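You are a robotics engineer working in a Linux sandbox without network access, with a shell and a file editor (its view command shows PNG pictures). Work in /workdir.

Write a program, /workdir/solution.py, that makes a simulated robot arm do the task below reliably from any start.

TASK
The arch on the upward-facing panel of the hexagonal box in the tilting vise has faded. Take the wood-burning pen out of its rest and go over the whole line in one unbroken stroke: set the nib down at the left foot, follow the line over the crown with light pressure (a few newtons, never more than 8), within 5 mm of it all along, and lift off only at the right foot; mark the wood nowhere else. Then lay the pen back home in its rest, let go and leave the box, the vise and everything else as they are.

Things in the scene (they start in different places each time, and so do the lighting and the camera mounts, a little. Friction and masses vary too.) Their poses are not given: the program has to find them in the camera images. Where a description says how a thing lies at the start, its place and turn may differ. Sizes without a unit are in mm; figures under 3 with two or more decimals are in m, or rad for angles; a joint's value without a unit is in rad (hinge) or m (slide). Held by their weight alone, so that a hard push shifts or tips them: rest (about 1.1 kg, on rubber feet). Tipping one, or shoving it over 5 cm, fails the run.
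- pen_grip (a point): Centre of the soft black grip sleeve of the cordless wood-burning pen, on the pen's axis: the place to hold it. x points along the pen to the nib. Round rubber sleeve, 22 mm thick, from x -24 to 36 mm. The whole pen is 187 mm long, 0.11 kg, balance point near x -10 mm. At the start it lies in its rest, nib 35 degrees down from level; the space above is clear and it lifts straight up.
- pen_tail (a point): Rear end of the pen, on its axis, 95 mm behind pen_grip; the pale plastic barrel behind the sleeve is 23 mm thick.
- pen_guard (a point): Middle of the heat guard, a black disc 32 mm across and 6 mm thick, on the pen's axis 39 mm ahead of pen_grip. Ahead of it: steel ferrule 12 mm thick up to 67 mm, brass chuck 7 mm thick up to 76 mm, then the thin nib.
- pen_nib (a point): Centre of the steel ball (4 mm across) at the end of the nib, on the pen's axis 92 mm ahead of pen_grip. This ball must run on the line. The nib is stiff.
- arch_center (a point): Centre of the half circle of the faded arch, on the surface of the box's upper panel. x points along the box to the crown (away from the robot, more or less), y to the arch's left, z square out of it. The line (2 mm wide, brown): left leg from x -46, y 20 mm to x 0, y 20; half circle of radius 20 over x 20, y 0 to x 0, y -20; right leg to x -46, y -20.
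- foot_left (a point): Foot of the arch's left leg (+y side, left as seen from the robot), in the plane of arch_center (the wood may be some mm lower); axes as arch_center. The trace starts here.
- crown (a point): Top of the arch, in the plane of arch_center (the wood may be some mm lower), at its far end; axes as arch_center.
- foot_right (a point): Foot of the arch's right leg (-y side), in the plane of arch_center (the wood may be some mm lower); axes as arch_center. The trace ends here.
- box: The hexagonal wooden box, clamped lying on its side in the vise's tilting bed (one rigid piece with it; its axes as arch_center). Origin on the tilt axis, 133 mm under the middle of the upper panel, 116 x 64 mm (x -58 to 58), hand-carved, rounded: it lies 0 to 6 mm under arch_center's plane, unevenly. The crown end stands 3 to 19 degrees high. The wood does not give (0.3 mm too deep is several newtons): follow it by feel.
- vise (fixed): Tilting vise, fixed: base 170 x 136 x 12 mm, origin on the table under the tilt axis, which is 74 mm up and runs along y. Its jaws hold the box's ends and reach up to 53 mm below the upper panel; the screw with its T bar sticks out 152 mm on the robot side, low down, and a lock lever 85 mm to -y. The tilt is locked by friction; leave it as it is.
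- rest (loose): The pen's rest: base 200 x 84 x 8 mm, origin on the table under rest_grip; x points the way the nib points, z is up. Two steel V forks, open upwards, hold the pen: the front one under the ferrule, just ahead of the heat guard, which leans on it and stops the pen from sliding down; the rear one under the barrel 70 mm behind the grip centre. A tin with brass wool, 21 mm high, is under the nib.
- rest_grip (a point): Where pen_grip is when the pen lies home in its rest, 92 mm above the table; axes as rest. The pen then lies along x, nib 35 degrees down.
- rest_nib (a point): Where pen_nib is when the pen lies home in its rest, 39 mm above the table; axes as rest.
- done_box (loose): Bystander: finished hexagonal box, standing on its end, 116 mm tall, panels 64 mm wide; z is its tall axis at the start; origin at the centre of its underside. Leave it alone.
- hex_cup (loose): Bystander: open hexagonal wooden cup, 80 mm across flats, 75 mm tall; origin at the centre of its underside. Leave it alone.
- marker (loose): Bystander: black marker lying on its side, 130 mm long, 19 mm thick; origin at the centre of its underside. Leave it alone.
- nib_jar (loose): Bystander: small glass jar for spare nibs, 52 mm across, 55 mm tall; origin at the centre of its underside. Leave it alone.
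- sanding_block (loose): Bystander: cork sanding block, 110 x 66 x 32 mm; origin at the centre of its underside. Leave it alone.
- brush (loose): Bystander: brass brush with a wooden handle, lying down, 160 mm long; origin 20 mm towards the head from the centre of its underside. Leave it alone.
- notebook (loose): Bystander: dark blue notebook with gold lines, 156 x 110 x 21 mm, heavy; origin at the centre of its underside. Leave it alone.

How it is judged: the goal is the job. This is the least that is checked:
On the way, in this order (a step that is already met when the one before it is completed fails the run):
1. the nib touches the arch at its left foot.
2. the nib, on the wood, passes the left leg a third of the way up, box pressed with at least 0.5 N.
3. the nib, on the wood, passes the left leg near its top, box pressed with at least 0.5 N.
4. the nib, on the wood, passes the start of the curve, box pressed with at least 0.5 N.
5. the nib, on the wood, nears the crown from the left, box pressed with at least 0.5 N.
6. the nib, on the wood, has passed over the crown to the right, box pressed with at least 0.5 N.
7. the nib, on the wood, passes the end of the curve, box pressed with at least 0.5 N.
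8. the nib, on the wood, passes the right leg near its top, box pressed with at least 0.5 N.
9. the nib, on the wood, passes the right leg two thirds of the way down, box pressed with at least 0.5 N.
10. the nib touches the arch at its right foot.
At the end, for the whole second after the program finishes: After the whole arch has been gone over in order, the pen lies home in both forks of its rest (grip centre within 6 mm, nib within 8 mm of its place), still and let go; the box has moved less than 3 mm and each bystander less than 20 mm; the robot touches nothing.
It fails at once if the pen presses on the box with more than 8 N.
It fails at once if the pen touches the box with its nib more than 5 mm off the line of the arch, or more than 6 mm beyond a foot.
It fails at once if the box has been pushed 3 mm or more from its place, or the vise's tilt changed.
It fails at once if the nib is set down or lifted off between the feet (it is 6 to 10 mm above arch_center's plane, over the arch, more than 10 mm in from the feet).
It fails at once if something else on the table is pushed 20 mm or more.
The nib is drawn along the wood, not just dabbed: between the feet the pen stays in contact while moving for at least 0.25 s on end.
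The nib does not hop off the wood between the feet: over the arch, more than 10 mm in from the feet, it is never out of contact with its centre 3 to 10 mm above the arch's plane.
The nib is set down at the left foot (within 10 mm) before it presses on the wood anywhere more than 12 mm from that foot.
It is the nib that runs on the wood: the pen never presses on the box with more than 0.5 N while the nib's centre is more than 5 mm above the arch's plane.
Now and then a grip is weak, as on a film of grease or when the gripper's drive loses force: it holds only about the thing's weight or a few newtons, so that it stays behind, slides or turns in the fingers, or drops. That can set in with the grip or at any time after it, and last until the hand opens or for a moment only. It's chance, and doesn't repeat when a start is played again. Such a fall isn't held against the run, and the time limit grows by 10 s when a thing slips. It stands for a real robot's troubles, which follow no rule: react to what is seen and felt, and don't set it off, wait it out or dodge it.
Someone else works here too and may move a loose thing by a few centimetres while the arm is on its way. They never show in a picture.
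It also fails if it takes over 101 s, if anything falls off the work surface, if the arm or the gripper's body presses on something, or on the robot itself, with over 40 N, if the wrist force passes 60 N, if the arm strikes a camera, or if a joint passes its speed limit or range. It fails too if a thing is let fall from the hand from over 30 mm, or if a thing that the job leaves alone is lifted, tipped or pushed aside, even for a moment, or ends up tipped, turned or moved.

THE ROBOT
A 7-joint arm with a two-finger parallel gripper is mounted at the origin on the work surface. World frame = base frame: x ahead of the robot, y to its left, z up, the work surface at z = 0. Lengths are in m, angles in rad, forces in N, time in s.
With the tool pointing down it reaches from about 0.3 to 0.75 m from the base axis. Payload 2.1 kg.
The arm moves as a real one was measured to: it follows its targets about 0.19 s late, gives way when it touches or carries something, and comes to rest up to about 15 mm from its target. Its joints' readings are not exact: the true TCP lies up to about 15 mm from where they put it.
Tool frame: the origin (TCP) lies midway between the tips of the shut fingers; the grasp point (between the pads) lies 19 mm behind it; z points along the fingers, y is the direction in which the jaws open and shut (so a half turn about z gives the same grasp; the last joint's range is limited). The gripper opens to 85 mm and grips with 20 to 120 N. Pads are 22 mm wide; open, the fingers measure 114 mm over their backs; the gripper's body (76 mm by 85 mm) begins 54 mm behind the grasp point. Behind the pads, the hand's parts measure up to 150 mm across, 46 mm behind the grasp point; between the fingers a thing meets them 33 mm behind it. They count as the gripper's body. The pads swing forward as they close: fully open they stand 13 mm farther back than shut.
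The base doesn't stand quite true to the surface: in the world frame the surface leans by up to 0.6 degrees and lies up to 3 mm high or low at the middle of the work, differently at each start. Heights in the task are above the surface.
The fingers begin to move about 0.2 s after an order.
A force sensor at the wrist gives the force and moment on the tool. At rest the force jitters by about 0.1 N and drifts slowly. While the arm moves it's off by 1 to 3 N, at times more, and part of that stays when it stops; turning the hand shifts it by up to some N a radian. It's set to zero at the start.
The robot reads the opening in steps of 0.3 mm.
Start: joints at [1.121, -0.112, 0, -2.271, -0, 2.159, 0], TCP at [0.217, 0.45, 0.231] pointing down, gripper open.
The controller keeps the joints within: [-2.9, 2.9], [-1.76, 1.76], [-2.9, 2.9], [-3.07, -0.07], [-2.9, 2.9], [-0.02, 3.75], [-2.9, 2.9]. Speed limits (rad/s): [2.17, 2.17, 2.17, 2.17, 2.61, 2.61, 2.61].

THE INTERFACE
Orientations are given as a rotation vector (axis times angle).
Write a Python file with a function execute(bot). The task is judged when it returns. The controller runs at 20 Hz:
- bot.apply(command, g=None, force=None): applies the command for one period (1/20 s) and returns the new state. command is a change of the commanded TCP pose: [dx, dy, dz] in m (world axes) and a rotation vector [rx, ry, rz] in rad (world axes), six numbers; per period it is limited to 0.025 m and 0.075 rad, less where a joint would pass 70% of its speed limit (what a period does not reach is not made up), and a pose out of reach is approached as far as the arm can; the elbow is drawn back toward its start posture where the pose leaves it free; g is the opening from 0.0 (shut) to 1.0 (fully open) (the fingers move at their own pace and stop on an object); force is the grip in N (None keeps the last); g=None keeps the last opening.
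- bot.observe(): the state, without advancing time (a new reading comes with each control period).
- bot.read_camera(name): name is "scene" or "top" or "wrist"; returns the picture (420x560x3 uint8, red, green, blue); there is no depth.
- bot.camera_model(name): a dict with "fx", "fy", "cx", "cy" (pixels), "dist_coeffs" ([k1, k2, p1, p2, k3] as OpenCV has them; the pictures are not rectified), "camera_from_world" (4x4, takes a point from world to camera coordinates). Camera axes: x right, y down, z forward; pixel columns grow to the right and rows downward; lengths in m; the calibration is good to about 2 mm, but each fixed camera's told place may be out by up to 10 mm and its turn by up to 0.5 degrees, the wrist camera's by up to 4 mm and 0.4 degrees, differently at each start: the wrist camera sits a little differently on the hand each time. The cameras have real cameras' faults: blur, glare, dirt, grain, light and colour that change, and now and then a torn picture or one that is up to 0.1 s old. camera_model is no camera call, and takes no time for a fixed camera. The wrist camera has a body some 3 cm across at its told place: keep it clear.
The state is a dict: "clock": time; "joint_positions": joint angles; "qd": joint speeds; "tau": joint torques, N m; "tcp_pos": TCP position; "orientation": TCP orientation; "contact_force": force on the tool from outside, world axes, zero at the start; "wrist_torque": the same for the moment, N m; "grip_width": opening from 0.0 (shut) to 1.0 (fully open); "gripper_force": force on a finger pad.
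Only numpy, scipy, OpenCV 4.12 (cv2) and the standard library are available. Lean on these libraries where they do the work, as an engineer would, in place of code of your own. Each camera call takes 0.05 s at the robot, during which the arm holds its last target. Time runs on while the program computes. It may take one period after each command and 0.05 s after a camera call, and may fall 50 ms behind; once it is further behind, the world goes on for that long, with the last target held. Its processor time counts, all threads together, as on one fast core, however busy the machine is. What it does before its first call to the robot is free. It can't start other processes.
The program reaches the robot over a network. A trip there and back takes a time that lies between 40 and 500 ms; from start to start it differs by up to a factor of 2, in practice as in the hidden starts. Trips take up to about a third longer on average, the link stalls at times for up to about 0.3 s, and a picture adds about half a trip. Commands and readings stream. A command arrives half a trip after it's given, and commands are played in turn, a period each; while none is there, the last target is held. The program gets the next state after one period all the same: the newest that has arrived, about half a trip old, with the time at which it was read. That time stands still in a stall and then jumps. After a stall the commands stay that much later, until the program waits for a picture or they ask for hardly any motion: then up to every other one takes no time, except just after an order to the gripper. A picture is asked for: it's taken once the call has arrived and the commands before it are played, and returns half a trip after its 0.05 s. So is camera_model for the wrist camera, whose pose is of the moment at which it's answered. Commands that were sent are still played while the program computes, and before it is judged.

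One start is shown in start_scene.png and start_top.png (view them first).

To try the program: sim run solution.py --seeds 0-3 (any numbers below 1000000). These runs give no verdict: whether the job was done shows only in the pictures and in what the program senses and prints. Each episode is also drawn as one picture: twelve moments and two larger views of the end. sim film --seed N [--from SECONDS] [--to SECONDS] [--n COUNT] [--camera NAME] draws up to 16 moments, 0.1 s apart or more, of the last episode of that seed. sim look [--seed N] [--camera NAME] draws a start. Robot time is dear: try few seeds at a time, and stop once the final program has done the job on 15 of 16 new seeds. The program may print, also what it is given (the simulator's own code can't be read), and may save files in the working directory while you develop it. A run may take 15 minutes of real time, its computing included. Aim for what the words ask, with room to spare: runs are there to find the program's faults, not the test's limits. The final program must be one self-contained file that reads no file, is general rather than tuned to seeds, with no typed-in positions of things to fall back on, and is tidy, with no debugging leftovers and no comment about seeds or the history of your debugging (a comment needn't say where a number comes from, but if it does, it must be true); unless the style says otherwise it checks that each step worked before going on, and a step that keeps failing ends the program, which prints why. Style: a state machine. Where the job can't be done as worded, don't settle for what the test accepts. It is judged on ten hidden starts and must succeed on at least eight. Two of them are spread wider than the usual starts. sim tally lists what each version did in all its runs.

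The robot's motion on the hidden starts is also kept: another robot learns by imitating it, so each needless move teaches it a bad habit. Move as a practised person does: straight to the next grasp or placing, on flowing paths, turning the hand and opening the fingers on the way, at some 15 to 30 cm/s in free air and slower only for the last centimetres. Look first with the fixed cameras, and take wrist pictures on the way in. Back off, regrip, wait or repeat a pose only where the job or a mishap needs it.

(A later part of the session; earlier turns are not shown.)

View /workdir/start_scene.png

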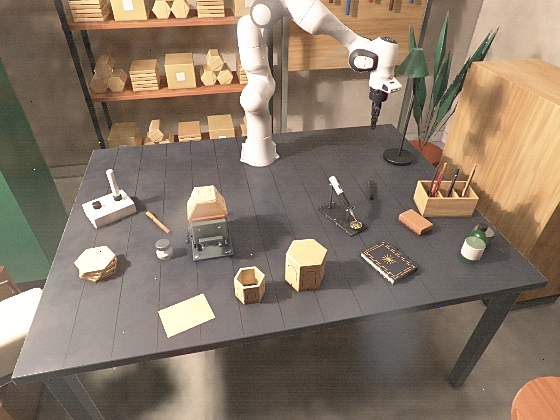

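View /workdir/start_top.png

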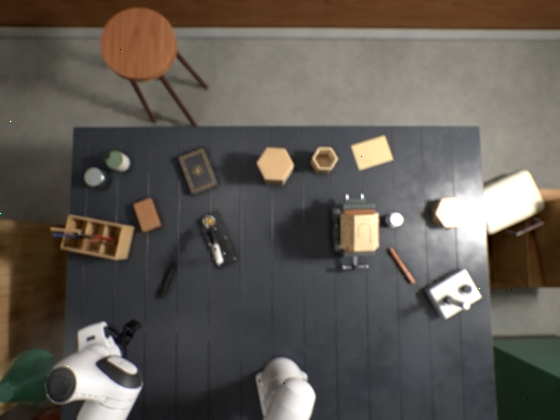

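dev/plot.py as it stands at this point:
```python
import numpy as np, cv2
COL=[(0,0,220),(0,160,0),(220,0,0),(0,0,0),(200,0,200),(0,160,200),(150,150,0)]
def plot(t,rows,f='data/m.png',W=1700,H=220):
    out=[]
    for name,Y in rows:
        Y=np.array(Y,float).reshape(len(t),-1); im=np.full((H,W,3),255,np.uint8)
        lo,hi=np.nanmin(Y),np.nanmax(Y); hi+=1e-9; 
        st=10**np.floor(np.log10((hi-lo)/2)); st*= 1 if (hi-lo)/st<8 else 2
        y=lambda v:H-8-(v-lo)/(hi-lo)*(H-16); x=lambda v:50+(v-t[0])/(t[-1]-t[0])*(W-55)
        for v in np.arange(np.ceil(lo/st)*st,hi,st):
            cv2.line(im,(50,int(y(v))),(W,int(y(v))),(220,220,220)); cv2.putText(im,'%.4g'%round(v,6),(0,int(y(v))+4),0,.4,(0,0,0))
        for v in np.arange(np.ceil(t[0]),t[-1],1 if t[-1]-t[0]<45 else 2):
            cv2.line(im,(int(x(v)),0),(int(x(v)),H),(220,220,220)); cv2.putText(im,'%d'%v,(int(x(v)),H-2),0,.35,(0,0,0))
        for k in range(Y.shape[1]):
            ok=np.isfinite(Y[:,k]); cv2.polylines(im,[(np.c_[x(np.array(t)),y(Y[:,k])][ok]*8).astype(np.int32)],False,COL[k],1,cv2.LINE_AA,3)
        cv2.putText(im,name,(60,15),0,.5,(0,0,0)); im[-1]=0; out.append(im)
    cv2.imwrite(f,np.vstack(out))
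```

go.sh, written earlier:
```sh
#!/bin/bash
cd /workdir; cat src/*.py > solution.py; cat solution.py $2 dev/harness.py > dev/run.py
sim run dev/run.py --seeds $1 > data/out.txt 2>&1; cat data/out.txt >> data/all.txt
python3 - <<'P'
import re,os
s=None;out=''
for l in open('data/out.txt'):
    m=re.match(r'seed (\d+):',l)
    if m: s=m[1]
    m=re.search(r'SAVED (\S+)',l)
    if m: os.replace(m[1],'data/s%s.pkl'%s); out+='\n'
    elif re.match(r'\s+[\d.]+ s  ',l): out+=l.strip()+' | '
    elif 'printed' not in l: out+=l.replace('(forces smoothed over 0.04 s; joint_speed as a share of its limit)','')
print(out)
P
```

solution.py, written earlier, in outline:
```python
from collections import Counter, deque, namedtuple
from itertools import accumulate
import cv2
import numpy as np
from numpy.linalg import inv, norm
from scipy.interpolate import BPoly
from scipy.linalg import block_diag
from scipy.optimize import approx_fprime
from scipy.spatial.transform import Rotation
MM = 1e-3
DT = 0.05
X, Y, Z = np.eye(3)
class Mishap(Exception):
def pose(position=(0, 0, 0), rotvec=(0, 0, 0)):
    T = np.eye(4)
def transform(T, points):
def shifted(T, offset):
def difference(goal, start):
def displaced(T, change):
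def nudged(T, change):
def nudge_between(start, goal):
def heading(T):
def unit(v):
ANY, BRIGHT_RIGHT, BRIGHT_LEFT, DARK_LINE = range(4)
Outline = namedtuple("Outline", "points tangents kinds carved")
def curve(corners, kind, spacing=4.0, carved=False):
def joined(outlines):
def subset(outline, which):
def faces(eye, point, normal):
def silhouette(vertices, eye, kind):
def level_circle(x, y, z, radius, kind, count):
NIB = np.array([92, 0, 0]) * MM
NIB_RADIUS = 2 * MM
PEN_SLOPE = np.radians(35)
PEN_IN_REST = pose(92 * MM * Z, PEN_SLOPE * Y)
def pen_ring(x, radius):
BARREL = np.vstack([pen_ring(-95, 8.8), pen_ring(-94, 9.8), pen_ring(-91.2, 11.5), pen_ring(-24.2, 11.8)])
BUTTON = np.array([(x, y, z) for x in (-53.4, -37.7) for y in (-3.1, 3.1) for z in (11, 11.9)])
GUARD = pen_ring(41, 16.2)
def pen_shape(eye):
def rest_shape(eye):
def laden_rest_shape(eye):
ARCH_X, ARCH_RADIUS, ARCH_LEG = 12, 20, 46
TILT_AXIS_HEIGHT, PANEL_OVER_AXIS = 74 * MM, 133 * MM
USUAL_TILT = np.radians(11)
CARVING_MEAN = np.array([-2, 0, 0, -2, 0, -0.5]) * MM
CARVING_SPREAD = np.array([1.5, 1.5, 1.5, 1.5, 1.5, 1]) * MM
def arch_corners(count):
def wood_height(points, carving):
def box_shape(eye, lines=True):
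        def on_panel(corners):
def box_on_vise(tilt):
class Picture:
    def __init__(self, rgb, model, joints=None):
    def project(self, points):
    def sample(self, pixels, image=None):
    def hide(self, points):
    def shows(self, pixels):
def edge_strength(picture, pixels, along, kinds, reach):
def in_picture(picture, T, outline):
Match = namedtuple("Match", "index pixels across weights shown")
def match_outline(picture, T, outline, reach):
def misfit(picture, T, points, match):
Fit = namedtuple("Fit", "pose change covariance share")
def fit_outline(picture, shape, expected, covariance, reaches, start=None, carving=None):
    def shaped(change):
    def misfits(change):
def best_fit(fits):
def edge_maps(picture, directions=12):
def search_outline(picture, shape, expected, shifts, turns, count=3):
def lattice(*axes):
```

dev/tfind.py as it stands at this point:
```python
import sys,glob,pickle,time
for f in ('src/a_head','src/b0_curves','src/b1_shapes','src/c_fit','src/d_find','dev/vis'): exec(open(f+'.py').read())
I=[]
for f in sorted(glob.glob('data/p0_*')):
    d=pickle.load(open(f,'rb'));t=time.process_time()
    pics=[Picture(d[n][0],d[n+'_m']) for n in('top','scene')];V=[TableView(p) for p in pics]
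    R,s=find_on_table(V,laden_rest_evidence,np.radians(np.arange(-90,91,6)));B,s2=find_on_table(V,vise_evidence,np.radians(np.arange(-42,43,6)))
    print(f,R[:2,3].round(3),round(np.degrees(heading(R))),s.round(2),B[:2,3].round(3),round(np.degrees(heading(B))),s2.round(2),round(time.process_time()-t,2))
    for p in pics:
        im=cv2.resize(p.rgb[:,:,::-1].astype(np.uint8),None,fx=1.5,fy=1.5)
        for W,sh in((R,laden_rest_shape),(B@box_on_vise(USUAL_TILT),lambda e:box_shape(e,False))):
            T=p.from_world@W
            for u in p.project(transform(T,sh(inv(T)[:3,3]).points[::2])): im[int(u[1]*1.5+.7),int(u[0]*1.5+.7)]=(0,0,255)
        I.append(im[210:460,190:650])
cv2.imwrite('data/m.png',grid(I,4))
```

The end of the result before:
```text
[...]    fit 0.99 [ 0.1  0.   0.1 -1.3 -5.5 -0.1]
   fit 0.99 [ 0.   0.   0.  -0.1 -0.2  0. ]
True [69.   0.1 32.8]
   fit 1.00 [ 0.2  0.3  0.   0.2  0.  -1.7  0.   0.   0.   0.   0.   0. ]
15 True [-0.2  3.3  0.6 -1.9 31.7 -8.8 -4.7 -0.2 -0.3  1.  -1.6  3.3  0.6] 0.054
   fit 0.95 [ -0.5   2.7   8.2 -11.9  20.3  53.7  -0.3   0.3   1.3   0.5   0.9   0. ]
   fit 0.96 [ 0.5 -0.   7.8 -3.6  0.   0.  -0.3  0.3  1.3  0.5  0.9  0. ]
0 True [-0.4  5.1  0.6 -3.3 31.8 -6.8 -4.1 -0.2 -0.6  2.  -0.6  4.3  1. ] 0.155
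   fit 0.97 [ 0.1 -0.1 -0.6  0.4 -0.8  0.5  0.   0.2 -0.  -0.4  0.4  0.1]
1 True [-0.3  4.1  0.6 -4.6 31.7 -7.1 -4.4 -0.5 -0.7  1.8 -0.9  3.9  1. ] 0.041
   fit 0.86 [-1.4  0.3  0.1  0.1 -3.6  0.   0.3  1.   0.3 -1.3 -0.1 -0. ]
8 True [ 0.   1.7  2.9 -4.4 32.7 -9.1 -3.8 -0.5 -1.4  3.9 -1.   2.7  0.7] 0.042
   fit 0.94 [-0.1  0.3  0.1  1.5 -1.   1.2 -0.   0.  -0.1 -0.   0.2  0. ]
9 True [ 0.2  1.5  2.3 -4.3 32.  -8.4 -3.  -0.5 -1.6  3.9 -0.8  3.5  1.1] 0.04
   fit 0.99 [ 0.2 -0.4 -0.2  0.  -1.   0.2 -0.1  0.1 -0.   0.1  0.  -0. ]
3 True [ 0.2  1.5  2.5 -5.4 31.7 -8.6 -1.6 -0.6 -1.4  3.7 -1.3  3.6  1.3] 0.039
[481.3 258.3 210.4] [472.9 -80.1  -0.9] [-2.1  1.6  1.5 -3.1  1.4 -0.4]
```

```bash
cd /workdir; cat > dev/show.py <<'E'
import sys,pickle;sys.path.insert(0,'.');sys.path.insert(0,'dev')
import solution as S
from solution import *
from plot import plot
exec(open('dev/vis.py').read())
np.set_printoptions(precision=1,suppress=True,linewidth=170)
def load(s): return pickle.load(open('data/s%s.pkl'%s,'rb'))
def SV(d):
    sv=Survey.__new__(Survey);sv.__dict__=pickle.loads(d) if isinstance(d,bytes) else d;return sv
def summary(s):
    D=load(s);st=D['stroke'];sv=SV(D['sv'])
    last={}
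    for f in D['fits']: last[(f['pic'],f['shape'][:3])]=f
    print('seed',s,'trip %.2f'%D['trip'],'T %.1f'%D['log'][-1]['clock'],'cal',sv.values[:13]*1e3,'carv',sv.carving*1e3,'tilt %.0f'%np.degrees(np.arcsin(sv.pose_of('box')[2,0])))
    print('   ',' '.join('%d%s:%.2f(%.1f)'%(k[0],k[1],f['share'],norm(f['change'][:3])*1e3) for k,f in last.items()))
    print('    nib',*[transform(sv.told_mount@f['pose'],NIB)*1e3 for k,f in last.items() if k[1]=='pen'])
    if st:
        g=lambda k:np.array([x[k] for x in st]);n=g('nib');F=g('F');k=n[:,0]>-.028
        if k.any():
            e=np.where(n[:,0]<.012,abs(n[:,1]),np.hypot(n[:,0]-.012,n[:,1]))-.02;c=np.flatnonzero(F[:,2]>1.2)
            print('    cross %.1f..%.1f  F mid %.1f..%.1f max %.1f'%(e[c].min()*1e3,e[c].max()*1e3,F[k,2].min(),F[k,2].max(),F[:,2].max()),'first',n[c[0]]*1e3,'last',n[c[-1]]*1e3,'z %.1f..%.1f'%(n[k,2].min()*1e3,n[k,2].max()*1e3))
def pics(s,sel=None,z=1,n=4):
    D=load(s);I=[]
    for i,p in enumerate(D['pics']):
        if p['n']!='wrist' or (sel and i not in sel): continue
        P=Picture(p['im'],p['m']);im=cv2.resize(p['im'][:,:,::-1].copy(),None,fx=z,fy=z,interpolation=cv2.INTER_CUBIC)
        for f in {f['shape']:f for f in D['fits'] if f['pic']==i}.values():
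            P.hidden=np.unpackbits(f['hidden']).reshape(420,560);o=getattr(S,f['shape'])(inv(f['pose'])[:3,3])
            if len(f['change'])>6:o=o._replace(points=o.points+np.outer(o.carved*wood_height(o.points,f['carving']+f['change'][6:]),Z))
            im=draw(P,f['pose'],o,z,None,im)
        cv2.putText(im,'%s/%d %.1f'%(s,i,p['s']['clock']),(430*z,20),0,.6,(0,0,255),2);I.append(im)
    return I
def plots(s,t0=None,t1=None):
    D=load(s);st=D['stroke'];L=D['log']
    if t0 is None:
        g=lambda k:np.array([x[k] for x in st]);h=lambda k:np.array([L[x['i']][k] for x in st]);n=g('nib')
        e=np.where(n[:,0]<.012,abs(n[:,1]),np.hypot(n[:,0]-.012,n[:,1]))-.02
        plot(g('t'),[('nib',n*1e3),('err xy, cross',np.c_[(n-g('old'))[:,:2],e]*1e3),('z',np.clip(np.c_[n[:,2],g('aim')[:,2]]*1e3,-15,4)),('F,push',np.c_[g('F'),g('push')]),('qd',np.clip(h('qd'),-.04,.04)),('sl',h('sl')),('trim',h('trim')[:,:3]*1e3)],f='data/m2.png',H=170,W=1400)
    else:
        L=[l for l in L if t0<l['clock']<t1];g=lambda k:np.array([x[k] for x in L]);e=np.array([difference(tool_pose(l['plan']),tool_pose(l['joint_positions'])) for l in L])
        plot(g('clock'),[('pos',g('tcp_pos')),('speed',[norm(jacobian(joint_frames(l['joint_positions']))[:3]@l['qd']) for l in L]),('err',np.clip(e[:,:3]*1e3,-8,8)),('rot',np.clip(e[:,3:]*57,-2,2)),('F',g('contact_force')),('M',g('wrist_torque')),('grip',np.c_[g('grip_width')*85,g('gripper_force')])],f='data/m2.png',H=170,W=1400)
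if __name__=='__main__':
    for s in sys.argv[1:]: summary(s)
    cv2.imwrite('data/m.png',grid(pics(s),3));plots(s)
E
dev/go.sh 1; python3 dev/show.py 1
```

View /workdir/data/m.png

View /workdir/data/m2.png

```text
seed 1: ran (39.32 s, 0.46 s of it while the program computed)
  peaks : {'wrist_N': 5.35, 'joint_speed': 0.36}
0.1 s  look around | 0.5 s  reach over pen | 3.2 s  grasp pen | 6.5 s  carry to box | 10.6 s  aim at foot | 12.2 s  draw arch | 30.5 s  carry to rest | 34.2 s  lay pen down | 36.6 s  check pen home |     Done: the arch is drawn and the pen is home.

seed 1 drawn, picture: /workdir/pics/film_16_1.png
1 run

seed 1 trip 0.11 T 37.8 cal [-0.4  3.3  1.5  3.3 29.9 -2.7  6.1  0.1 -0.6  1.4  1.4  1.1  1.1] carv [-2.   0.  -0.1 -2.   0.1 -0.5] tilt 19
    2lad:0.88(1.4) 3lad:0.80(3.0) 4pen:0.94(0.1) 4res:0.82(1.0) 5pen:0.79(0.0) 5box:0.97(4.6) 6pen:0.83(0.0) 6box:0.00(0.0) 7pen:0.97(0.0) 7res:0.85(0.6) 8lad:0.87(0.8)
    nib [79.4  4.3 39.9] [79.7  4.3 39.8] [79.7  3.9 39.7] [79.5  4.3 39.9]
    cross -1.7..2.3  F mid 0.8..6.6 max 6.6 first [-33.6  19.3  -2. ] last [-34.1 -19.5   0.1] z -3.4..-0.7
```

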